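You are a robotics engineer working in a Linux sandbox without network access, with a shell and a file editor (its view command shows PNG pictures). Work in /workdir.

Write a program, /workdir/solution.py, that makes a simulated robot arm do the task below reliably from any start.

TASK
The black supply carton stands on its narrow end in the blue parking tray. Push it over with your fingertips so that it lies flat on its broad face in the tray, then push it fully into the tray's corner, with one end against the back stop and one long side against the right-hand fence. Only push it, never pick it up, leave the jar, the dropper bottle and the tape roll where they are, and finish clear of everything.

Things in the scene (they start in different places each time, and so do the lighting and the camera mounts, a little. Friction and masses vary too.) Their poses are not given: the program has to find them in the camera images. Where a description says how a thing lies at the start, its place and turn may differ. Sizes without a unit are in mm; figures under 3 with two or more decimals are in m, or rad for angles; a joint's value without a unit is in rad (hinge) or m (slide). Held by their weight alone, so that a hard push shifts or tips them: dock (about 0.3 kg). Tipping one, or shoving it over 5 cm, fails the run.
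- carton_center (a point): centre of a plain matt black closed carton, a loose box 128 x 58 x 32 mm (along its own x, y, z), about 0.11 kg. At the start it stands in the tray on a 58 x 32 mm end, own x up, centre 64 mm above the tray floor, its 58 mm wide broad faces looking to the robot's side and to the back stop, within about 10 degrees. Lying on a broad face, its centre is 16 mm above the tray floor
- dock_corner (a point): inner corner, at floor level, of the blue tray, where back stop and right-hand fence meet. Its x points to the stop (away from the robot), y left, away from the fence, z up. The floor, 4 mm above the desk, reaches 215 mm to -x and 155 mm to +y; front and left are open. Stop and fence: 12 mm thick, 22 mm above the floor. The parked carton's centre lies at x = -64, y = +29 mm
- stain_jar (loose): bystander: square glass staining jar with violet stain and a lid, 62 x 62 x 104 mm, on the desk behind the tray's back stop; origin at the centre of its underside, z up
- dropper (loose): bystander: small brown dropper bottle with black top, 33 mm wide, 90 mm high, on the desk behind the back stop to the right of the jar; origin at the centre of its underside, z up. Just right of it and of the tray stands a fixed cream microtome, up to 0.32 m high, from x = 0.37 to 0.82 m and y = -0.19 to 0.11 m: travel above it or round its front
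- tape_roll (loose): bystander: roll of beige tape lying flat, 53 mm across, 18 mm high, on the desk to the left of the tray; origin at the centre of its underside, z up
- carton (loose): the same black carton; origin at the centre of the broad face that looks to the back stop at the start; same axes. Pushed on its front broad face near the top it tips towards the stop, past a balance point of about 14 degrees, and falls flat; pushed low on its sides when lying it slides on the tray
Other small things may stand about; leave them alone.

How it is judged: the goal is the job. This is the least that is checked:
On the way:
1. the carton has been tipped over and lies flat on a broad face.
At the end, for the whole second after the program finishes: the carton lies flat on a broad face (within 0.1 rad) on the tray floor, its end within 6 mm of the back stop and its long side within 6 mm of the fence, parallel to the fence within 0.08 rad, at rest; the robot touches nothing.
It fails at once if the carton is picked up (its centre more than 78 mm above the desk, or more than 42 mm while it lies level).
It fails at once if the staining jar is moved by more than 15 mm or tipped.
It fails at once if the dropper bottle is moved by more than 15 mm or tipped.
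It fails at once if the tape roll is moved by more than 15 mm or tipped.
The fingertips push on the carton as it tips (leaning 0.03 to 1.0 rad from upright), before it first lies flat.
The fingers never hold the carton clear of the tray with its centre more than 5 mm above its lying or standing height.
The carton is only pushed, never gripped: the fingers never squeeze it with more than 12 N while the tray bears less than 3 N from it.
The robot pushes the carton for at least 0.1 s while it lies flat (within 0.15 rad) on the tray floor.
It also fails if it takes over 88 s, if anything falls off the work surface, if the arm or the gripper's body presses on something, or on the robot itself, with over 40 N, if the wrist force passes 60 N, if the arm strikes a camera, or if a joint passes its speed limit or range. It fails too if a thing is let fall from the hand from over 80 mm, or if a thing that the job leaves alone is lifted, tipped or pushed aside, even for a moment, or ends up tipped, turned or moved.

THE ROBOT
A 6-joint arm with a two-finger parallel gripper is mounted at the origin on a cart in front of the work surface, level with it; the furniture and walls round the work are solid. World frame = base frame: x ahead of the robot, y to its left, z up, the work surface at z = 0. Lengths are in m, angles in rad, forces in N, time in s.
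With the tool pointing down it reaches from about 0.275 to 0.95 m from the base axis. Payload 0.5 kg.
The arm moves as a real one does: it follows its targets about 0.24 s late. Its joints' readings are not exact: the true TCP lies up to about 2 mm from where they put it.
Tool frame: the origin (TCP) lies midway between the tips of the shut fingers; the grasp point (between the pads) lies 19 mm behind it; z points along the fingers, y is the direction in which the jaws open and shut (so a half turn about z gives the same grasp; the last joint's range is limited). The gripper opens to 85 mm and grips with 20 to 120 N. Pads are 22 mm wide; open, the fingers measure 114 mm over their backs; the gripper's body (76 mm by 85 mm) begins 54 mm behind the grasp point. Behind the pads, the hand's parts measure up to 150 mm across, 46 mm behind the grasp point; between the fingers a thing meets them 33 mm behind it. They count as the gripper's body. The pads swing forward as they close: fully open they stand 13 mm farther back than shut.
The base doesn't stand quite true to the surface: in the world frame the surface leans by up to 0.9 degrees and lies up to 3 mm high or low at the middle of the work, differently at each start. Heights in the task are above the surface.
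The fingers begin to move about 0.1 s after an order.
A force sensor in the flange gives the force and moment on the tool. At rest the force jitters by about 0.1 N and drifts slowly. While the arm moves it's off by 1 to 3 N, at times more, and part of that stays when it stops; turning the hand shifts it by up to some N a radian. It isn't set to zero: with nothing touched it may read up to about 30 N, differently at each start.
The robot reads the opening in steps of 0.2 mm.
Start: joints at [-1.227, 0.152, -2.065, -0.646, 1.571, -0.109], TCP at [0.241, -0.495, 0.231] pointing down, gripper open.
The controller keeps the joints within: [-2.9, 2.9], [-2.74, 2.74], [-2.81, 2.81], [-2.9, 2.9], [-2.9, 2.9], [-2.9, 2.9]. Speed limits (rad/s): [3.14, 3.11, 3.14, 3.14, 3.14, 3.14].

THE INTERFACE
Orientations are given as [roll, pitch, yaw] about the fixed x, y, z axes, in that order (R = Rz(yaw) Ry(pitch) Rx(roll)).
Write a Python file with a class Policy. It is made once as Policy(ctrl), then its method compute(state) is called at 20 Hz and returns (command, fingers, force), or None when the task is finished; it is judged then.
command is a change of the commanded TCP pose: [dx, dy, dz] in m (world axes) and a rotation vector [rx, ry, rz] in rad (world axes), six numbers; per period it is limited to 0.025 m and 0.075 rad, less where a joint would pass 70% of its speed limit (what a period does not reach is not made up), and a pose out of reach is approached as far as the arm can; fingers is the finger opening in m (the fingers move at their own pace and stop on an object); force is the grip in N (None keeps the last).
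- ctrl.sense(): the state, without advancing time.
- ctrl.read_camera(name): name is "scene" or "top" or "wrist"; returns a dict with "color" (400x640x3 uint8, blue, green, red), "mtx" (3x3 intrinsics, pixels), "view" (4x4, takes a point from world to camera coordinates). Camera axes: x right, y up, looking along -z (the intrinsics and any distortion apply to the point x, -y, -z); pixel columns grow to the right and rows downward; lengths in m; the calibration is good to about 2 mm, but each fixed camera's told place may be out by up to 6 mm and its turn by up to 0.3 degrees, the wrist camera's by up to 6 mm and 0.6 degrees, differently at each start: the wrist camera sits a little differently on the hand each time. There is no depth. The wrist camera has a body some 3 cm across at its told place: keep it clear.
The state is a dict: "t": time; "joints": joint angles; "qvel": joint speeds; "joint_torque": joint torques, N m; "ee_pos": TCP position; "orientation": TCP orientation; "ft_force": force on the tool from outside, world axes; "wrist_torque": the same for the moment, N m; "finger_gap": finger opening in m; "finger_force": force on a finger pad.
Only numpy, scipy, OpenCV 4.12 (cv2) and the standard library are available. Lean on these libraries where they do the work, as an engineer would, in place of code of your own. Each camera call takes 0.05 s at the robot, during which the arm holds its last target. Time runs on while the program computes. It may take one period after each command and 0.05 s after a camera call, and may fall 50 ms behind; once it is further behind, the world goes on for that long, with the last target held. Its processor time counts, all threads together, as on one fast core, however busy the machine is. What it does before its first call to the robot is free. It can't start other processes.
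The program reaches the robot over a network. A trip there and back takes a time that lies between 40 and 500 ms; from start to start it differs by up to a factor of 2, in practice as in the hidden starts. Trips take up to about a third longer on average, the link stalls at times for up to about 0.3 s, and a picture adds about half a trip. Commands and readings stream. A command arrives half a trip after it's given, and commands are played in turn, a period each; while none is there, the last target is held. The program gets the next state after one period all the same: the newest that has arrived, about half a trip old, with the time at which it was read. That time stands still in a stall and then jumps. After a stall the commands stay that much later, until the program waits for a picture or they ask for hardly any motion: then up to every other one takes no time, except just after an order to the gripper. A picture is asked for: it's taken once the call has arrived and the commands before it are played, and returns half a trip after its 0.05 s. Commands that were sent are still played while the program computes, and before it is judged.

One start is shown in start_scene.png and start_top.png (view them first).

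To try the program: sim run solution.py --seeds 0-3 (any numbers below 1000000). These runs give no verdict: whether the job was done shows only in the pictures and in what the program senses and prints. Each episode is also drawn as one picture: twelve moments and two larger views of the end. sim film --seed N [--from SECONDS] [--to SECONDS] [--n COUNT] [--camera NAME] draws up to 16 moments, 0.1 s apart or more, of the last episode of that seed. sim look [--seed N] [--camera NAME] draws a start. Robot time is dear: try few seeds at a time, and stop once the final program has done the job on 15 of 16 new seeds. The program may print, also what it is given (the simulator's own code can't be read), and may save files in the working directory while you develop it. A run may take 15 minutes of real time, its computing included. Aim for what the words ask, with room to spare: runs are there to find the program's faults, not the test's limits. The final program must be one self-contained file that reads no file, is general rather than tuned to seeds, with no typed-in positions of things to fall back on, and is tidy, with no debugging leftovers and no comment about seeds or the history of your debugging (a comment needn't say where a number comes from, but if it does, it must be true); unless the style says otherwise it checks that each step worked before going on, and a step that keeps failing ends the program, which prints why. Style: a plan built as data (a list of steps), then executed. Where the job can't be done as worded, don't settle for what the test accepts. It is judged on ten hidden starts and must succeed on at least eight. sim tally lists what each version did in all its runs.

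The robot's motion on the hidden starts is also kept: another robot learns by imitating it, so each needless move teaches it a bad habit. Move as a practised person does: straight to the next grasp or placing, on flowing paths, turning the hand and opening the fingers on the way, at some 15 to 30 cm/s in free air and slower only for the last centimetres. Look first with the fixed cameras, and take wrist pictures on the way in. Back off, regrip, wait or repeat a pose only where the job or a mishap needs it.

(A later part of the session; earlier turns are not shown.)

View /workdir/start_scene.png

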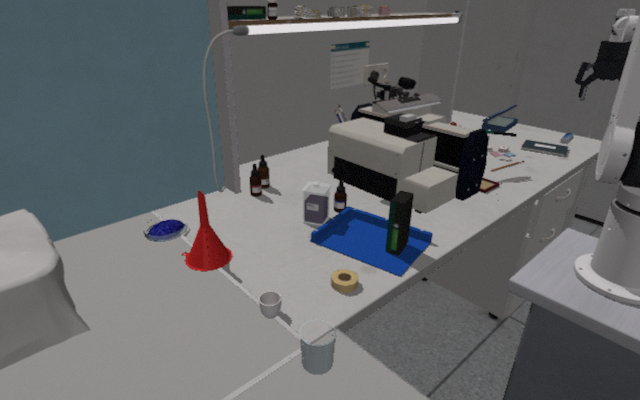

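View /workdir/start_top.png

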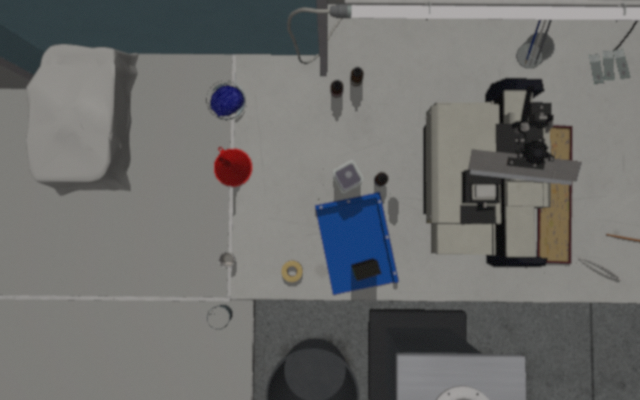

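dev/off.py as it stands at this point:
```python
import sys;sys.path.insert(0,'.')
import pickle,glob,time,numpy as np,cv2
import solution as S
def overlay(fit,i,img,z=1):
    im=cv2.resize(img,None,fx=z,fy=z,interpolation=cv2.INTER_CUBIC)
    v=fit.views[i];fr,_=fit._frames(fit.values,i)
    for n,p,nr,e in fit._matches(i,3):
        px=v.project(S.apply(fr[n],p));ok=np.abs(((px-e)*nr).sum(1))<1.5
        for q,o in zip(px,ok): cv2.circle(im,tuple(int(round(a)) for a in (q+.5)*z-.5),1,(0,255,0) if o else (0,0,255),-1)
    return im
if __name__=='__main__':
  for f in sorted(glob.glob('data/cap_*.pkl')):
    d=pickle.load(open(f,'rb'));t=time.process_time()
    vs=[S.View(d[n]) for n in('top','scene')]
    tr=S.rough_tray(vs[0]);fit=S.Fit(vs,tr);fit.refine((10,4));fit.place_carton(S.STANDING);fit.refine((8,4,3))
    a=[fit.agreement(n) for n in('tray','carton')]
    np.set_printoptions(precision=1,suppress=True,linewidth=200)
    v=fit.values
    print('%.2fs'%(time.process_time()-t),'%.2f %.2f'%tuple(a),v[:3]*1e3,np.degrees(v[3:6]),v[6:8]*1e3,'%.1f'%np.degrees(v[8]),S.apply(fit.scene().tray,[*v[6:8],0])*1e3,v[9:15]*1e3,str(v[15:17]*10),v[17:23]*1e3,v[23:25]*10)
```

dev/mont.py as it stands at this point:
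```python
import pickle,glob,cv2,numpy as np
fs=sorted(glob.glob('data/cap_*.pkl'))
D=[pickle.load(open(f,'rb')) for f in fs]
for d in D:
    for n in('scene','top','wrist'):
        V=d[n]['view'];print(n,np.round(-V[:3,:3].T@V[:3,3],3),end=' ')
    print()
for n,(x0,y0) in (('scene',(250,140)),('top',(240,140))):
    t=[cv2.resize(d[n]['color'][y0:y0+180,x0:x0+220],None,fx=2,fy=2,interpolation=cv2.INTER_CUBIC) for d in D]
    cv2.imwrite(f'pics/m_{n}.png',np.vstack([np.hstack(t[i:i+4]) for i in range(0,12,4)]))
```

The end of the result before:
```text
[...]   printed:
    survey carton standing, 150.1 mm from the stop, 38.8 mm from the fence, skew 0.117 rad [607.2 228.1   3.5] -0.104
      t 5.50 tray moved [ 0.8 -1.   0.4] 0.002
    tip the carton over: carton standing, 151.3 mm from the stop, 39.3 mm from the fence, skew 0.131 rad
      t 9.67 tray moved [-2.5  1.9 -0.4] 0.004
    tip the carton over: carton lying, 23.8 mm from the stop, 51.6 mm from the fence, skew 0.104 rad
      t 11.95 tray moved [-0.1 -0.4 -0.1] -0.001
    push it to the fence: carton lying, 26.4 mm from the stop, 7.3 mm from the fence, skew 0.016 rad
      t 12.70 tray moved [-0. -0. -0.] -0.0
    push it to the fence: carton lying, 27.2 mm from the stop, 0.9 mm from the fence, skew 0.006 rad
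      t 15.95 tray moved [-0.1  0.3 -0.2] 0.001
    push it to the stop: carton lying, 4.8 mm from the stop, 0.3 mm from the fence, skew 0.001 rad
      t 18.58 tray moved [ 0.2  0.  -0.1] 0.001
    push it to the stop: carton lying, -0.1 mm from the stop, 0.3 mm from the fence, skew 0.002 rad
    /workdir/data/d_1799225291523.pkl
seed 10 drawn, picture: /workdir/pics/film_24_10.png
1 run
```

```bash
cd /workdir; cat solution.py; awk 'length>100{print FILENAME": "FNR" "length}' solution.py
```

```text
"""Tip the standing carton over in the blue tray and push it into the tray's corner.

Seeing: tray and carton are modelled as boxes, and their outlines are fitted to the border of the
blue area in the pictures. The wrist camera's place on the hand is first measured from the open
finger pads, so that its pictures give the tray's place relative to the fingertips.

Moving: the hand points down with the jaws across the tray and the fingers nearly shut. Each
step of PLAN is one flowing stroke, followed by a look that checks it and aims the next.
"""
import itertools
from dataclasses import dataclass
from typing import Callable, NamedTuple

import cv2
import numpy as np
from scipy.ndimage import maximum_filter1d
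from scipy.optimize import least_squares
from scipy.spatial.transform import Rotation

cv2.setNumThreads(1)

# Sizes, in m.
CARTON_LENGTH, CARTON_WIDTH, CARTON_THICKNESS = 0.128, 0.058, 0.032
TRAY_LENGTH, TRAY_WIDTH, FLOOR = 0.215, 0.155, 0.004
TRAY_BACK = 0.0147          # floor and fence reach a little behind the stop
WALL, WALL_HEIGHT = 0.0115, 0.020   # of stop and fence as outlined: their top edges are rounded
PAD_EDGE = 0.0105           # TCP to the pads' leading edges
FINGER_BACK = 0.0138        # pad's inner face to where the finger's back meets the lying carton
MICROTOME_FRONT, MICROTOME_RIGHT, MICROTOME_LEFT = 0.37, -0.19, 0.11

# Strokes, in m, rad and s.
OPENING, GRIP = 0.016, 20.0
TIP_HEIGHT = 0.110          # of the fingertips above the tray floor, like the other heights
PUSH_HEIGHT = 0.012
CLEAR_HEIGHT = 0.125
CLEARANCE = 0.016           # from the lying carton, when passing it
TIP_STROKE = 0.045          # carries the carton well past its balance point
SEAT = 0.001                # a push goes this far beyond the expected touch at the wall
FAST, NEAR, TIP, SLIDE, SEATING = 0.30, 0.16, 0.07, 0.06, 0.025
ACCELERATION, PERIOD, LAG = 0.7, 0.05, 0.25
TURN_SHARE = 0.6            # part of a stroke in which the hand turns

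# Checks.
GAP_OK = 0.003
MAX_EXTRA = 0.005           # most that a push is lengthened after falling short
FORCE_LIMIT = 20.0
MAX_TRIES = 3

# Pictures.
FIXED_REACHES, WRIST_REACHES = (10, 4), (32, 12, 5)     # edge search distances, in pixels
BLUE = 0.15                 # blueness above which a pixel is the tray's
HAZY = 0.21                 # most blueness that haze on the lens gives a dark thing beside it
BLUE_FALL = 0.06            # least fall in blueness across the tray's outline
MATCH_OK = 0.6              # share of an outline that must lie on the picture's edges


class Failure(Exception):
    """The job cannot go on; the message says why."""


# ---------------------------------------------------------------------------------- geometry

def rigid(position=(0, 0, 0), rotvec=(0, 0, 0)):
    pose = np.eye(4)
    pose[:3, :3] = cv2.Rodrigues(np.array(rotvec, float))[0]
    pose[:3, 3] = position
    return pose


def planar(x, y, yaw):
    return rigid((x, y, 0), (0, 0, yaw))


def apply(pose, points):
    return np.asarray(points) @ pose[:3, :3].T + pose[:3, 3]


def heading(pose):
    return np.arctan2(pose[1, 0], pose[0, 0])


def hand_pose(state):
    return rigid(state["ee_pos"], Rotation.from_euler("xyz", state["orientation"]).as_rotvec())


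class Box:
    """A box along the axes of the frame "tray", "carton" or "hand"."""

    def __init__(self, frame, corner, opposite, spacing=None):
        """Its edges are sampled every `spacing`; without one, the box only hides things."""
        self.frame = frame
        self.low, self.high = np.minimum(corner, opposite), np.maximum(corner, opposite)
        if spacing:
            self.points, self.tangents = self._sample_edges(spacing)

    def _sample_edges(self, spacing):
        """Points on the edges, away from the rounded corners, and the edges' directions."""
        points, tangents = [], []
        size = self.high - self.low
        for axis, sides in itertools.product(range(3), itertools.product((0, 1), repeat=2)):
            start, tangent = self.low + np.insert(sides, axis, 0) * size, np.eye(3)[axis]
            for distance in np.arange(2 * spacing, size[axis] - 2 * spacing, spacing):
                points.append(start + distance * tangent)
                tangents.append(tangent)
        return np.array(points), np.array(tangents)

    def depth(self, from_camera, rays):
        """Depth at which each camera ray enters the box, or infinity."""
        with np.errstate(divide="ignore", invalid="ignore"):
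            inverse = 1 / (from_camera[:3, :3] @ rays.T)
            to_low = (self.low - from_camera[:3, 3])[:, None] * inverse
            to_high = (self.high - from_camera[:3, 3])[:, None] * inverse
        enter = np.minimum(to_low, to_high).max(axis=0)
        leave = np.maximum(to_low, to_high).min(axis=0)
        return np.where((enter < leave) & (enter > 0), enter, np.inf)


TRAY_BOXES = [
    Box("tray", (-TRAY_LENGTH, -WALL, -FLOOR), (TRAY_BACK, TRAY_WIDTH, 0), 0.007),
    Box("tray", (0, -WALL, -FLOOR), (WALL, TRAY_WIDTH, WALL_HEIGHT), 0.007),
    Box("tray", (-TRAY_LENGTH, -WALL, -FLOOR), (TRAY_BACK, 0, WALL_HEIGHT), 0.007),
]
# The carton's frame lies on the tray floor under its centre, x the way it falls, z up.
STANDING = Box("carton", (-CARTON_THICKNESS / 2, -CARTON_WIDTH / 2, 0),
               (CARTON_THICKNESS / 2, CARTON_WIDTH / 2, CARTON_LENGTH), 0.003)
LYING = Box("carton", (-CARTON_LENGTH / 2, -CARTON_WIDTH / 2, 0),
            (CARTON_LENGTH / 2, CARTON_WIDTH / 2, CARTON_THICKNESS), 0.004)


# What the fingers and their linkage can hide from the wrist camera.
HAND_BOXES = [
    Box("hand", (-0.013, -OPENING / 2 - 0.022, -0.04), (0.013, OPENING / 2 + 0.022, 0.001)),
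    Box("hand", (-0.016, -0.08, -0.10), (0.016, 0.08, -0.038)),
]


def pad_edges(gap):
    """Points on the open pads' dark-to-light edges in the hand frame, the edges' directions, and
    for each a point on its dark side. A pad is a black rubber face on a grey plate."""
    half, tip, rubber, thickness = 0.0101, -0.0147, 0.0026, 0.0078
    lines = []
    for side in (-1, 1):
        face, plate, back, beyond = (side * (gap / 2 + y) for y in (0, rubber, thickness, 0.02))
        middle = (0, face, tip - 0.01)
        lines += [((-half, face, tip), (half, face, tip), middle),
                  ((-half, face, tip), (-half, face, tip - 0.02), middle),
                  ((half, plate, tip), (half, plate, tip - 0.036), middle),
                  ((half, plate, tip), (half, back, tip), (half, plate, tip - 0.01)),
                  ((half, back, tip - 0.014), (half, back, tip - 0.036), (half, beyond, tip - 0.02))]
    share = np.linspace(0.15, 0.85, 10)
    start, end, dark = np.repeat(lines, len(share), axis=0).transpose(1, 0, 2)
    return start + np.tile(share, len(lines))[:, None] * (end - start), end - start, dark


# ------------------------------------------------------------------------------------ seeing

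def sample(image, pixels):
    return cv2.remap(image, np.float32(pixels), None, cv2.INTER_LINEAR,
                     borderMode=cv2.BORDER_REPLICATE)


class Mount(NamedTuple):
    correction: np.ndarray  # from the told wrist camera frame to the true one
    hand: np.ndarray        # pose of the hand in the true one


class View:
    """One picture, with its camera's pose (x right, y down, z ahead)."""

    def __init__(self, picture, mount=None):
        self.matrix = np.array(picture["mtx"], float)
        self.from_world = np.diag([1.0, -1, -1, 1]) @ picture["view"]
        self.mount = mount
        if mount:
            self.from_world = mount.correction @ self.from_world
        colour = cv2.GaussianBlur(np.float32(picture["color"]), (0, 0), 0.6)
        blue, green, red = cv2.split(colour)
        rest = np.maximum(green, red)
        self.grey = cv2.cvtColor(colour, cv2.COLOR_BGR2GRAY)
        self.contrast = blue - rest
        self.blueness = self.contrast / (blue + rest + 20)

    def project(self, points):
        return points[..., :2] / points[..., 2:] * np.diag(self.matrix)[:2] + self.matrix[:2, 2]

    def project_edges(self, pose, points, tangents):
        """Pixels, unit normals and relative lengths of edge elements in the picture."""
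        pixels = self.project(apply(pose, points))
        along = self.project(apply(pose, points + 1e-4 * tangents)) - pixels
        length = np.linalg.norm(along, axis=1)
        return pixels, along[:, ::-1] * (1, -1) / length[:, None], length / length.max()

    def rays(self, pixels):
        return np.c_[(pixels - self.matrix[:2, 2]) / np.diag(self.matrix)[:2], np.ones(len(pixels))]

    def contains(self, pixels):
        return np.all((pixels > 3) & (pixels < np.array(self.blueness.shape[::-1]) - 4), axis=1)

    def edge_offsets(self, pixels, normals, reach):
        """Distance along each normal to the nearest place where the blue ends, or NaN."""
        steps = np.arange(-reach - 5, reach + 5.1, 0.5)
        grid = pixels[:, None] + steps[:, None] * normals[:, None]
        blueness, contrast = sample(self.blueness, grid), sample(self.contrast, grid)
        inner, outer = np.roll(blueness, 3, axis=1), np.roll(blueness, -3, axis=1)
        fall = inner - outer
        ends = (fall == maximum_filter1d(fall, 9)) & (fall > BLUE_FALL)
        distance = np.where(ends & (inner > BLUE) & (outer < HAZY), np.abs(steps), np.inf)
        # The ratio ignores shadows; the plain difference places the edge without bias.
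        window = np.clip(distance.argmin(axis=1)[:, None] + np.arange(-4, 5), 0, len(steps) - 2)
        drop = np.take_along_axis(-np.diff(contrast), window, axis=1).clip(1e-3) ** 2
        offsets = (drop * (steps[window] + 0.25)).sum(axis=1) / drop.sum(axis=1)
        return np.where(distance.min(axis=1) <= reach, offsets, np.nan)


def measure_mount(view, state):
    """Shift the wrist camera until the open pads' edges lie on the picture's; None if none do."""
    told = view.from_world @ hand_pose(state)
    points, tangents, dark = pad_edges(state["finger_gap"])
    pixels, normals, _ = view.project_edges(told, points, tangents)
    normals *= np.sign(np.sum((pixels - view.project(apply(told, dark))) * normals, axis=1))[:, None]
    brightness = np.log(view.grey + 20)
    shift = np.zeros(3)
    for cell, count, probe in ((0.0012, 8, 3.0), (0.0004, 4, 1.5), (0.0001, 4, 1.0)):
        shifts = shift + cell * np.array(list(itertools.product(range(-count, count + 1), repeat=3)))
        pixels = view.project(apply(told, points) + shifts[:, None])
        rise = sample(brightness, pixels + probe * normals) - sample(brightness, pixels - probe * normals)
        best = np.tanh(rise / 0.6).mean(axis=1).argmax()
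        shift = shifts[best]
    if np.mean(rise[best] > 0.1) < MATCH_OK:
        return None
    return Mount(rigid(shift), rigid(shift) @ told)


@dataclass
class Scene:
    tray: np.ndarray        # pose of the tray's corner in the world
    carton: np.ndarray      # pose of the carton in the tray
    stance: Box
    close_up: bool          # measured with the wrist camera

    def _floor_corners(self):
        return apply(self.carton, self.stance.high * [[1, 1, 0], [1, -1, 0], [-1, 1, 0], [-1, -1, 0]])

    @property
    def in_tray(self):
        inside = self._floor_corners()[:, :2] * (-1, 1)
        return np.all((inside > -0.005) & (inside < np.array([TRAY_LENGTH, TRAY_WIDTH]) + 0.01))

    @property
    def stop_gap(self):
        return -self._floor_corners()[:, 0].max()

    @property
    def fence_gap(self):
        """At the end of the long side that is farther from the fence."""
        return np.sort(self._floor_corners()[:, 1])[1]

    def __str__(self):
        return (f"carton {'lying' if self.stance is LYING else 'standing'}, "
                f"{self.stop_gap * 1000:.1f} mm from the stop, "
                f"{self.fence_gap * 1000:.1f} mm from the fence, "
                f"skew {heading(self.carton):.3f} rad")


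class Fit:
    """Least-squares fit of the boxes' outlines to the border of the blue in some views.

    Unknowns: the tray's pose (6), the carton's place in the tray (3), and for each view the error
    of its camera's pose (6) and how far the blue bleeds over the desk and over dark things (2).
    """

    ROUGH_TRAY_SPREAD = [0.01, 0.01, 0.003, 0.008, 0.008, 0.05]
    KNOWN_TRAY_SPREAD = [0.003, 0.003, 0.0004, 0.002, 0.002, 0.02]
    CARTON_SPREAD = [0.05, 0.05, 0.3]
    FIXED_SPREAD = [0.003] * 6 + [0.3] * 2
    WRIST_SPREAD = [0.0001] * 6 + [0.3] * 2

    def __init__(self, views, tray, known=False):
        """`tray` is the expected pose; `known` if the wrist camera has measured it before."""
        self.views, self.stance = views, None
        tray_spread = self.KNOWN_TRAY_SPREAD if known else self.ROUGH_TRAY_SPREAD
        self.spread = np.concatenate([tray_spread, self.CARTON_SPREAD] + [
            self.WRIST_SPREAD if view.mount else self.FIXED_SPREAD for view in views])
        self.prior = np.zeros(len(self.spread))
        self.prior[:6] = *tray[:3, 3], -tray[1, 2], tray[0, 2], heading(tray)
        self.values = self.prior.copy()

    @staticmethod
    def _tray(values):
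        return rigid(values[:3], (*values[3:5], 0)) @ planar(0, 0, values[5])

    def _frames(self, values, index):
        """Each frame's pose in the camera of one view, and that view's bleed."""
        view, own = self.views[index], values[9 + 8 * index:17 + 8 * index]
        error = rigid(own[:3], own[3:6])
        tray = error @ view.from_world @ self._tray(values)
        frames = {"tray": tray, "carton": tray @ planar(*values[6:9])}
        if view.mount:
            frames["hand"] = view.mount.hand
        return frames, {"tray": own[6], "carton": own[7]}

    @staticmethod
    def _seen(view, boxes, frames, pixels):
        """Where the model shows the tray, and where the hand may be in the way."""
        boxes = boxes + (HAND_BOXES if view.mount else [])
        rays = view.rays(pixels)
        inverses = {name: np.linalg.inv(pose) for name, pose in frames.items()}
        depths = np.array([box.depth(inverses[box.frame], rays) for box in boxes])
        nearest = np.array([box.frame for box in boxes])[depths.argmin(axis=0)]
        hit = np.isfinite(depths.min(axis=0))
        return hit & (nearest == "tray"), hit & (nearest == "hand")

    def _matches(self, index, reach):
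        """Per frame: its points on the blue's outline, their normals, their edges in the picture."""
        view = self.views[index]
        frames, _ = self._frames(self.values, index)
        boxes = TRAY_BOXES + ([self.stance] if self.stance else [])
        for name, pose in frames.items():
            own = [box for box in boxes if box.frame == name]
            if not own:
                continue
            points = np.vstack([box.points for box in own])
            tangents = np.vstack([box.tangents for box in own])
            pixels, normals, length = view.project_edges(pose, points, tangents)
            blue_ahead, hidden_ahead = self._seen(view, boxes, frames, pixels + 0.05 * normals)
< truncated lines 326-347 >
...matches)])

            found = np.isfinite(misses(self.values))
            scale = reach / 4

            def residuals(values):
                miss = misses(values)[found] / scale
                return np.r_[miss / (1 + miss ** 2) ** 0.25, (values - self.prior) / self.spread]

            self.values = least_squares(residuals, self.values, x_scale=self.spread, max_nfev=4).x

    def agreement(self, frame):
        """Share of a frame's visible outline that lies on an edge of the pictures."""
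        matches = [list(self._matches(i, 3)) for i in range(len(self.views))]
        misses = np.concatenate([[]] + [miss for name, miss in self._misses(self.values, matches)
                                        if name == frame])
        return np.mean(np.abs(misses) < 1.5) if len(misses) >= 10 else 0.0

    def search_carton(self, stance):
        """The place where the carton's top face best covers what hides the tray in the first view."""
        view, cell = self.views[0], 0.003
        frames, _ = self._frames(self.values, 0)
        xs, ys = np.meshgrid(np.arange(-TRAY_LENGTH - 0.04, 0.03, cell),
                             np.arange(-0.03, TRAY_WIDTH + 0.03, cell))
        plane = np.c_[xs.ravel(), ys.ravel(), np.full(xs.size, stance.high[2])]
        pixels = view.project(apply(frames["tray"], plane))
        expected = self._seen(view, TRAY_BOXES, frames, pixels)[0] & view.contains(pixels)
        expected = expected.reshape(xs.shape)
        blue = (sample(view.blueness, pixels.reshape(*xs.shape, 2)) > BLUE) & expected
        evidence = np.where(blue, -1, expected).astype(np.float32)
        half = int(np.hypot(*stance.high[:2]) / cell) + 1
        offsets = np.stack(np.meshgrid(*[np.arange(-half, half + 1) * cell] * 2), axis=-1)
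        candidates = []
        for yaw in np.radians(np.arange(-45, 46, 3)):
            margin = stance.high[:2] - np.abs(offsets @ planar(0, 0, yaw)[:2, :2])
            face = np.clip(margin / cell + 0.5, 0, 1).prod(axis=-1)
            score = cv2.filter2D(evidence, -1, face, borderType=cv2.BORDER_CONSTANT)
            candidates.append((score.max(), *plane[score.argmax(), :2], yaw))
        return planar(*max(candidates)[1:])

    def add_carton(self, stance, pose):
        self.stance = stance
        self.prior[6:9] = self.values[6:9] = *pose[:2, 3], heading(pose)

    def scene(self):
        return Scene(self._tray(self.values), planar(*self.values[6:9]), self.stance,
                     close_up=self.views[0].mount is not None)


def rough_tray(view):
    """Pose of the blue patch in the top view whose size is nearest to the tray's."""
    contours, _ = cv2.findContours((view.blueness > BLUE).astype(np.uint8),
                                   cv2.RETR_EXTERNAL, cv2.CHAIN_APPROX_SIMPLE)
    camera = np.linalg.inv(view.from_world)
    size = np.array([TRAY_LENGTH + TRAY_BACK, TRAY_WIDTH + WALL])
    candidates = []
    for contour in (c for c in contours if cv2.contourArea(c) > 500):
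        rays = view.rays(contour[:, 0]) @ camera[:3, :3].T
        outline = camera[:2, 3] + rays[:, :2] * (FLOOR - camera[2, 3]) / rays[:, 2:]
        centre, sides, degrees = cv2.minAreaRect(outline.astype(np.float32))
        long_axis = degrees if sides[0] > sides[1] else degrees + 90
        yaw = np.radians((long_axis + 90) % 180 - 90)
        candidates.append((np.abs(np.sort(sides)[::-1] - size).max(), *centre, yaw))
    if not candidates or min(candidates)[0] > 0.04:
        return None
    return planar(*min(candidates)[1:]) @ rigid((size[0] / 2 - TRAY_BACK, WALL - size[1] / 2, FLOOR))


def locate(fit, reaches, stance, carton=None):
    """The scene with the carton in a stance, near `carton` if given; None if it does not fit."""
    fit.refine(reaches)
    fit.add_carton(stance, fit.search_carton(stance) if carton is None else carton)
    fit.refine((*reaches, 3))
    scene = fit.scene()
    if scene.in_tray and min(fit.agreement("tray"), fit.agreement("carton")) >= MATCH_OK:
        return scene
    return None


# ------------------------------------------------------------------------------------ moving

class Waypoint(NamedTuple):
    position: np.ndarray    # of the TCP, in the world
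    speed: float            # on the way to it
    blend: float = 0.0      # distance before and after it over which the corner is rounded


class Route(NamedTuple):
    waypoints: list
    yaw: float              # of the hand, reached on the way
    dwell: float = 0.0      # time at the end for the lagging arm to finish a push


def timed_path(start, waypoints):
    """Positions, one per period, along the waypoints with rounded corners, from rest to rest."""
    corners = [start] + [point.position for point in waypoints]
    knots, limits = [start], [0.0]
    for index, (corner, speed, blend) in enumerate(waypoints):
        before = corners[index] - corner
        after = corners[min(index + 2, len(waypoints))] - corner
        enter, leave = (corner + leg * min(0.5, blend / (np.linalg.norm(leg) + 1e-9))
                        for leg in (before, after))
        share = np.linspace(0, 1, 41)[1:, None]
        knots.extend(knots[-1] + share * (enter - knots[-1]))
        knots.extend((1 - share) ** 2 * enter + 2 * share * (1 - share) * corner + share ** 2 * leave)
        following = waypoints[min(index + 1, len(waypoints) - 1)].speed
        limits.extend(np.r_[np.full(len(share), speed), np.linspace(speed, following, len(share))])
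    knots, limits = np.array(knots), np.array(limits)
    distinct = np.r_[True, np.linalg.norm(np.diff(knots, axis=0), axis=1) > 1e-7]
    knots, speeds = knots[distinct], limits[distinct]
    if len(knots) < 3:
        return knots[-1:]

    legs = np.diff(knots, axis=0)
    lengths = np.linalg.norm(legs, axis=1)
    bends = np.linalg.norm(np.diff(legs / lengths[:, None], axis=0), axis=1)
    radii = (lengths[:-1] + lengths[1:]) / 2 / (bends + 1e-9)
    speeds[1:-1] = np.minimum(speeds[1:-1], np.sqrt(ACCELERATION * radii))
    speeds[-1] = 0
    gain = 2 * ACCELERATION * np.r_[0, np.cumsum(lengths)]
    speeding = np.minimum.accumulate(speeds ** 2 - gain) + gain
    braking = np.minimum.accumulate((speeds ** 2 + gain)[::-1])[::-1] - gain
    speeds = np.sqrt(np.minimum(speeding, braking).clip(0))
    times = np.r_[0, np.cumsum(2 * lengths / (speeds[:-1] + speeds[1:]))]
    ticks = np.arange(PERIOD, times[-1] + PERIOD, PERIOD)
    return np.column_stack([np.interp(ticks, times, axis) for axis in knots.T])


def waypoints_in(frame, *rows):
    return [Waypoint(apply(frame, position), *rest) for position, *rest in rows]


def tip_route(scene, hand, _):
    """Round the microtome to the carton's front face, through it near the top, on to its left."""
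    if scene.stop_gap < CARTON_LENGTH:
        raise Failure(f"the carton would fall onto the stop: {scene}")
    carton = scene.tray @ scene.carton
    touch = -CARTON_THICKNESS / 2 - PAD_EDGE
    if hand[1] < MICROTOME_RIGHT:
        lane = MICROTOME_FRONT - 0.06
        lead_in = waypoints_in(np.eye(4),
                               ((lane, MICROTOME_RIGHT + 0.05, 0.25), FAST, 0.15),
                               ((lane, MICROTOME_LEFT, 0.24), FAST, 0.10))
    else:
        x, y, _ = apply(np.linalg.inv(carton), hand)
        lead_in = waypoints_in(carton,
                               ((x, y, CARTON_LENGTH + 0.04), NEAR, 0.02),
                               ((touch - 0.045, 0, CARTON_LENGTH + 0.04), NEAR, 0.02))
    stroke = waypoints_in(carton,
                          ((touch - 0.045, 0, TIP_HEIGHT), FAST, 0.04),
                          ((touch - 0.008, 0, TIP_HEIGHT), NEAR),
                          ((touch + TIP_STROKE, 0, TIP_HEIGHT + 0.004), TIP, 0.01))
    look = waypoints_in(scene.tray, ((-0.075, scene.carton[1, 3] + 0.06, TIP_HEIGHT), NEAR))
    return Route(lead_in + stroke + look, heading(carton))


def fence_route(scene, hand, extra):
    """Down beside the carton's left side, and across with the back of the right finger."""
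    reach = OPENING / 2 + FINGER_BACK
    x, y = scene.carton[:2, 3]
    touch = y + reach + CARTON_WIDTH / 2 / np.cos(heading(scene.carton))
    seated = CARTON_WIDTH + reach - SEAT - extra
    rows = []
    if apply(np.linalg.inv(scene.tray), hand)[2] > CARTON_THICKNESS:
        rows += [((x, touch + CLEARANCE, 0.07), FAST, 0.03),
                 ((x, touch + CLEARANCE, PUSH_HEIGHT), NEAR, 0.014),
                 ((x, touch + 0.004, PUSH_HEIGHT), NEAR)]
    if touch > seated + 0.012:
        rows += [((x, seated + 0.006, PUSH_HEIGHT), SLIDE)]
    rows += [((x, seated, PUSH_HEIGHT), SEATING)]
    return Route(waypoints_in(scene.tray, *rows), heading(scene.tray), LAG)


def stop_route(scene, hand, extra):
    """Round the carton's near corner to its end, and along the fence to the stop."""
    x, y, z = apply(np.linalg.inv(scene.tray), hand)
    touch = scene.carton[0, 3] - CARTON_LENGTH / 2 - PAD_EDGE
    seated = -CARTON_LENGTH - PAD_EDGE + SEAT + extra
    behind = touch - CLEARANCE
    lane = CARTON_WIDTH / 2 + 0.004     # a little left of the middle keeps the nose at the fence
    if z > CARTON_THICKNESS:
        rows = [((behind, lane, 0.07), FAST, 0.03)]
    else:
        rows = [((x - 0.02, y + CLEARANCE, PUSH_HEIGHT), NEAR, 0.014),
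                ((behind, y + CLEARANCE, PUSH_HEIGHT), NEAR, 0.03)]
    rows += [((behind, lane, PUSH_HEIGHT), NEAR, 0.014),
             ((touch - 0.004, lane, PUSH_HEIGHT), NEAR)]
    if touch < seated - 0.012:
        rows += [((seated - 0.006, lane, PUSH_HEIGHT), SLIDE)]
    rows += [((seated, lane, PUSH_HEIGHT), SEATING)]
    return Route(waypoints_in(scene.tray, *rows), heading(scene.tray), LAG)


def clear_route(scene, hand, _):
    """Off the carton's end and up."""
    x, y, z = apply(np.linalg.inv(scene.tray), hand)
    rows = [((x - 0.012, y, z + 0.006), NEAR, 0.012), ((x - 0.012, y, CLEAR_HEIGHT), FAST)]
    return Route(waypoints_in(scene.tray, *rows), heading(scene.tray))


# -------------------------------------------------------------------------------------- plan

class Step(NamedTuple):
    name: str
    routes: tuple           # each made from the scene, the TCP and any extra length of push
    shortfall: Callable     # of the scene seen afterwards: how far the step is from done, in m


PLAN = [
    Step("tip the carton over", (tip_route,), lambda scene: 0 if scene.stance is LYING else np.inf),
    Step("push it to the fence", (fence_route,), lambda scene: scene.fence_gap),
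    Step("push it to the stop", (stop_route, clear_route), lambda scene: scene.stop_gap),
]


class Policy:
    def __init__(self, ctrl):
        self.ctrl = ctrl
        self.state = ctrl.sense()
        self.target = hand_pose(self.state)
        self.mount = None
        self.commands = self.run()

    def compute(self, state):
        self.state = state
        try:
            return next(self.commands, None)
        except Failure as reason:
            print(f"Stopped: {reason}")
            return None

    def run(self):
        """Play the plan; when a look shows a step undone, go on from that step."""
        self.mount = self.calibrate()
        scene = self.survey()
        tries, extra = [0] * len(PLAN), [0.0] * len(PLAN)
        index = 0
        while index < len(PLAN):
            step = PLAN[index]
            if tries[index] == MAX_TRIES:
                raise Failure(f"could not {step.name} in {MAX_TRIES} tries: {scene}")
            tries[index] += 1
            for route in step.routes:
                yield from self.follow(route(scene, self.target[:3, 3], extra[index]))
            scene = self.look(scene)
            print(f"{step.name}: {scene}")
            if step.shortfall(scene) > GAP_OK:
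                extra[index] += min(step.shortfall(scene), MAX_EXTRA)
            undone = (i for i in range(index + 1) if PLAN[i].shortfall(scene) > GAP_OK)
            index = next(undone, index + 1)

    def calibrate(self):
        """Measure the wrist camera's place on the hand, while the fingers are still open."""
        for _ in range(MAX_TRIES):
            mount = measure_mount(View(self.ctrl.read_camera("wrist")), self.ctrl.sense())
            if mount:
                return mount
        raise Failure("the wrist camera does not show the finger pads")

    def survey(self):
        """Find the tray and the standing carton with the fixed cameras."""
        for _ in range(MAX_TRIES):
            views = [View(self.ctrl.read_camera(name)) for name in ("top", "scene")]
            tray = rough_tray(views[0])
            scene = None if tray is None else locate(Fit(views, tray), FIXED_REACHES, STANDING)
            if scene:
                return scene
        raise Failure("the fixed cameras do not show the carton standing in the tray")

    def look(self, last):
        """Measure the tray and the lying carton against the fingertips with the wrist camera.
        A carton that still stands is behind the hand, so the scene camera looks for that."""
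        for _ in range(MAX_TRIES):
            view = View(self.ctrl.read_camera("wrist"), self.mount)
            scene = locate(Fit([view], last.tray, last.close_up), WRIST_REACHES, LYING)
            if not scene and last.stance is STANDING:
                view = View(self.ctrl.read_camera("scene"))
                scene = locate(Fit([view], last.tray), FIXED_REACHES, STANDING, last.carton)
            if scene:
                return scene
        raise Failure("the cameras do not show the carton lying flat or standing in the tray")

    def follow(self, route):
        """Commands along a route, turning the hand on the way; a hard contact ends the job."""
        path = timed_path(self.target[:3, 3], route.waypoints)
        path = np.pad(path, ((0, round(route.dwell / PERIOD)), (0, 0)), mode="edge")
        facing = Rotation.from_euler("xyz", (np.pi, 0, route.yaw))
        turn = (facing * Rotation.from_matrix(self.target[:3, :3]).inv()).as_rotvec()
        share = np.minimum(np.linspace(0, 1, len(path) + 1) / TURN_SHARE, 1)
        free_force = self.state["ft_force"]
        played = []
        for position, part in zip(path, np.diff(share ** 2 * (3 - 2 * share))):
            if np.linalg.norm(self.state["ft_force"] - free_force) > FORCE_LIMIT:
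                yield from (self.command(-move) for move in played[::-1][:round(3 * LAG / PERIOD)])
                raise Failure("the hand ran into something and has backed off")
            played.append(np.r_[position - self.target[:3, 3], part * turn])
            yield self.command(played[-1])

    def command(self, move):
        self.target[:3, 3] += move[:3]
        self.target[:3, :3] = Rotation.from_rotvec(move[3:]).as_matrix() @ self.target[:3, :3]
        return move, OPENING, GRIP
solution.py: 149 101
solution.py: 220 101
solution.py: 224 101
solution.py: 226 106
solution.py: 242 102
solution.py: 314 101
solution.py: 366 102
solution.py: 412 101
solution.py: 451 102
```

```bash
cd /workdir; python3 - <<'E'
s=open('solution.py').read()
def rep(a,b):
    global s
    assert s.count(a)==1,(a,s.count(a)); s=s.replace(a,b)
rep('''class Box:''','''def tool_force(state):
    """In the hand's axes, where the sensor's bias stays the same as the hand turns."""
    return state["ft_force"] @ hand_pose(state)[:3, :3]


class Box:''')
rep('free_force = self.state["ft_force"]','free_force = tool_force(self.state)')
rep('self.state["ft_force"] - free_force','tool_force(self.state) - free_force')
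rep("# a little left of the middle keeps the nose at the fence","# a little left of the middle, for room beside the fence")
rep('''0.004)


# What''','''0.004)
# What''')
rep('''                  ((half, back, tip - 0.014), (half, back, tip - 0.036), (half, beyond, tip - 0.02))]''','''                  ((half, back, tip - 0.014), (half, back, root), (half, beyond, tip - 0.02))]''')
rep("(half, plate, tip - 0.036)","(half, plate, root)")
rep("half, tip, rubber, thickness = 0.0101, -0.0147, 0.0026, 0.0078","half, tip, root, rubber, thickness = 0.0101, -0.0147, -0.0507, 0.0026, 0.0078")
rep('''    normals *= np.sign(np.sum((pixels - view.project(apply(told, dark))) * normals, axis=1))[:, None]
''','''    outwards = pixels - view.project(apply(told, dark))
    normals *= np.sign(np.sum(outwards * normals, axis=1, keepdims=True))
''')
rep('''        shifts = shift + cell * np.array(list(itertools.product(range(-count, count + 1), repeat=3)))
''','''        shifts = shift + cell * (np.indices([2 * count + 1] * 3).reshape(3, -1).T - count)
''')
rep('''        rise = sample(brightness, pixels + probe * normals) - sample(brightness, pixels - probe * normals)
''','''        across = probe * normals
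        rise = sample(brightness, pixels + across) - sample(brightness, pixels - across)
''')
rep('''        return apply(self.carton, self.stance.high * [[1, 1, 0], [1, -1, 0], [-1, 1, 0], [-1, -1, 0]])
''','''        signs = list(itertools.product((-1, 1), (-1, 1), (0,)))
        return apply(self.carton, self.stance.high * signs)
''')
rep("Per frame: its points on the blue's outline, their normals, their edges in the picture.","Per frame: its points on the blue's outline, their normals, and the edges found.")
rep("The place where the carton's top face best covers what hides the tray in the first view.","The pose in which the carton's top best covers what hides the tray in the first view.")
rep('''    return planar(*min(candidates)[1:]) @ rigid((size[0] / 2 - TRAY_BACK, WALL - size[1] / 2, FLOOR))
''','''    corner = (size[0] / 2 - TRAY_BACK, WALL - size[1] / 2, FLOOR)
    return planar(*min(candidates)[1:]) @ rigid(corner)
''')
rep("knots.extend((1 - share) ** 2 * enter + 2 * share * (1 - share) * corner + share ** 2 * leave)","knots.extend(corner + (1 - share) ** 2 * (enter - corner) + share ** 2 * (leave - corner))")
rep("# Strokes, in m, rad and s.","# Strokes, in m and s, and the grip in N.")
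rep("FORCE_LIMIT = 20.0\n","FORCE_LIMIT = 20.0          # N of change during a stroke\n")
rep("FAST, NEAR, TIP, SLIDE, SEATING = 0.30, 0.16, 0.07, 0.06, 0.025\n","FAST, NEAR, TIP, SLIDE, SEATING = 0.30, 0.16, 0.07, 0.06, 0.025     # speeds\n")
rep("the plain difference places the edge without bias.","the plain difference places the edge more exactly.")
open('solution.py','w').write(s)
E
awk 'length>100{print FNR}' solution.py
for s in $(seq 500 529); do for c in top wrist; do p=$(sim look --seed $s --camera $c | awk '{print $2}'); mv $p data/look_${c}_$s.png; done; done
OMP_NUM_THREADS=1 python3 - <<'E'
import sys;sys.path.insert(0,'dev')
from off import *
np.set_printoptions(precision=1,suppress=True)
print('force',[round(max(np.linalg.norm(S.tool_force(s)-S.tool_force(L['st'][0])) for s in L['st']),1).item() for L in (pickle.load(open(f,'rb')) for f in glob.glob('data/[abcd]_*.pkl'))])
d=pickle.load(open(sorted(glob.glob('data/cap_*.pkl'))[0],'rb'))
for s in range(500,530):
    v=S.View({**d['top'],'color':cv2.imread(f'data/look_top_{s}.png')});tr=S.rough_tray(v)
    fit=S.Fit([v],tr);fit.spread[:15]*=3;sc=S.locate(fit,(10,4),S.STANDING)
    b=S.sample(v.blueness,v.project(S.apply(v.from_world@tr,[[-.05,.08,0]]))[None])[0,0]
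    m=S.measure_mount(S.View({**d['wrist'],'color':cv2.imread(f'data/look_wrist_{s}.png')}),d['st'])
    print(s,'%.2f'%b,tr[:2,3]*1e3,'%.2f'%S.heading(tr),sc,m and m.correction[:3,3]*1e3)
E
```

```text
force [10.7, 5.6, 6.3, 4.4, 11.8, 11.1, 8.5, 10.5, 7.5, 10.7, 9.0, 3.3]
500 0.23 [620.1 276.5] 0.06 carton standing, 153.3 mm from the stop, 51.5 mm from the fence, skew 0.088 rad [ 2.4 -2.9  2.5]
501 0.27 [653.2 184. ] 0.18 carton standing, 143.6 mm from the stop, 58.4 mm from the fence, skew 0.097 rad [ 0.4 -0.5 -3.4]
502 0.29 [715.8 182.1] 0.12 carton standing, 148.7 mm from the stop, 37.0 mm from the fence, skew 0.150 rad [ 0.  -2.4  2.6]
503 0.25 [556.5 302. ] 0.16 carton standing, 144.0 mm from the stop, 40.0 mm from the fence, skew -0.035 rad [ 3.5 -0.2 -0.6]
504 0.27 [612.4 308.2] 0.29 carton standing, 140.7 mm from the stop, 55.1 mm from the fence, skew 0.113 rad [-4.2  5.7  2.3]
505 0.28 [630.7 391.2] 0.45 carton standing, 149.5 mm from the stop, 48.4 mm from the fence, skew -0.058 rad [4.9 1.2 0.5]
506 0.29 [547.6 269.7] -0.00 carton standing, 152.8 mm from the stop, 48.6 mm from the fence, skew -0.082 rad [-1.4  1.8 -3.2]
507 0.32 [569.7 223.8] 0.13 carton standing, 165.3 mm from the stop, 40.8 mm from the fence, skew -0.080 rad [ 1.6  3.2 -0.1]
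508 0.26 [683.8 238.2] -0.10 carton standing, 156.9 mm from the stop, 46.7 mm from the fence, skew -0.025 rad [3.7 5.6 1.8]
509 0.25 [581.1 285.6] 0.23 carton standing, 142.2 mm from the stop, 42.1 mm from the fence, skew -0.083 rad [-3.7  1.6  3. ]
510 0.25 [536.6 297.4] 0.10 carton standing, 163.1 mm from the stop, 37.6 mm from the fence, skew 0.126 rad [ 3.3  0.9 -1.5]
511 0.26 [608.7 253.1] 0.39 carton standing, 149.6 mm from the stop, 51.9 mm from the fence, skew -0.145 rad [-0.6  2.7  0.1]
512 0.25 [705.2 215.5] -0.03 carton standing, 158.9 mm from the stop, 41.2 mm from the fence, skew -0.008 rad [ 2.4 -1.1 -2.4]
513 0.25 [668.2 168.8] 0.06 carton standing, 161.2 mm from the stop, 51.8 mm from the fence, skew 0.000 rad [-0.2  1.8 -0.8]
514 0.25 [618.3 227.7] 0.09 carton standing, 143.0 mm from the stop, 57.7 mm from the fence, skew -0.119 rad [ 0.7 -2.2  0.4]
515 0.29 [623.6 237.8] 0.44 carton standing, 148.0 mm from the stop, 54.4 mm from the fence, skew -0.047 rad [ 2.7 -3.7 -1.4]
516 0.26 [643.5 188.5] 0.12 carton standing, 147.6 mm from the stop, 42.6 mm from the fence, skew 0.074 rad [-2.2  2.8  2.7]
517 0.26 [652.8 312.7] -0.09 carton standing, 137.5 mm from the stop, 53.9 mm from the fence, skew -0.088 rad [-2.3  3.5  4.4]
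518 0.27 [580.1 195.7] 0.30 carton standing, 161.0 mm from the stop, 40.7 mm from the fence, skew 0.002 rad [-2.7  5.1  1.1]
519 0.25 [617.7 212.3] 0.12 carton standing, 152.5 mm from the stop, 60.0 mm from the fence, skew -0.140 rad [3.8 1.5 2.9]
520 0.25 [593.6 294.2] 0.01 carton standing, 147.4 mm from the stop, 43.3 mm from the fence, skew -0.077 rad [-2.5 -2.4  1.3]
521 0.22 [605.2 209.3] -0.13 carton standing, 143.4 mm from the stop, 54.0 mm from the fence, skew -0.133 rad [-2.8 -2.2 -0.5]
522 0.24 [658.3 306.2] -0.03 carton standing, 138.4 mm from the stop, 47.7 mm from the fence, skew -0.098 rad [2.7 1.8 2.7]
523 0.23 [596.3 295.7] 0.20 carton standing, 146.3 mm from the stop, 41.1 mm from the fence, skew 0.095 rad [-3.9 -0.6  2.3]
524 0.23 [654.8 247.1] -0.05 carton standing, 145.5 mm from the stop, 46.1 mm from the fence, skew 0.041 rad [ 3.3  1.  -0.2]
525 0.25 [590.9 278.8] -0.12 carton standing, 150.7 mm from the stop, 55.4 mm from the fence, skew 0.038 rad [ 1.2 -4.4  1.8]
526 0.24 [654.6 292.1] 0.38 carton standing, 152.6 mm from the stop, 44.6 mm from the fence, skew 0.062 rad [4.5 4.1 1. ]
527 0.25 [592.4 208.4] 0.13 carton standing, 154.8 mm from the stop, 48.0 mm from the fence, skew 0.100 rad [ 0.5 -0.2 -2.9]
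528 0.28 [560.5 303.6] -0.09 carton standing, 146.7 mm from the stop, 47.3 mm from the fence, skew -0.018 rad [ 5.4 -1.5 -1.4]
529 0.30 [562.8 299.5] -0.01 carton standing, 143.9 mm from the stop, 48.8 mm from the fence, skew 0.020 rad [ 3.7 -1.4  1.6]
```

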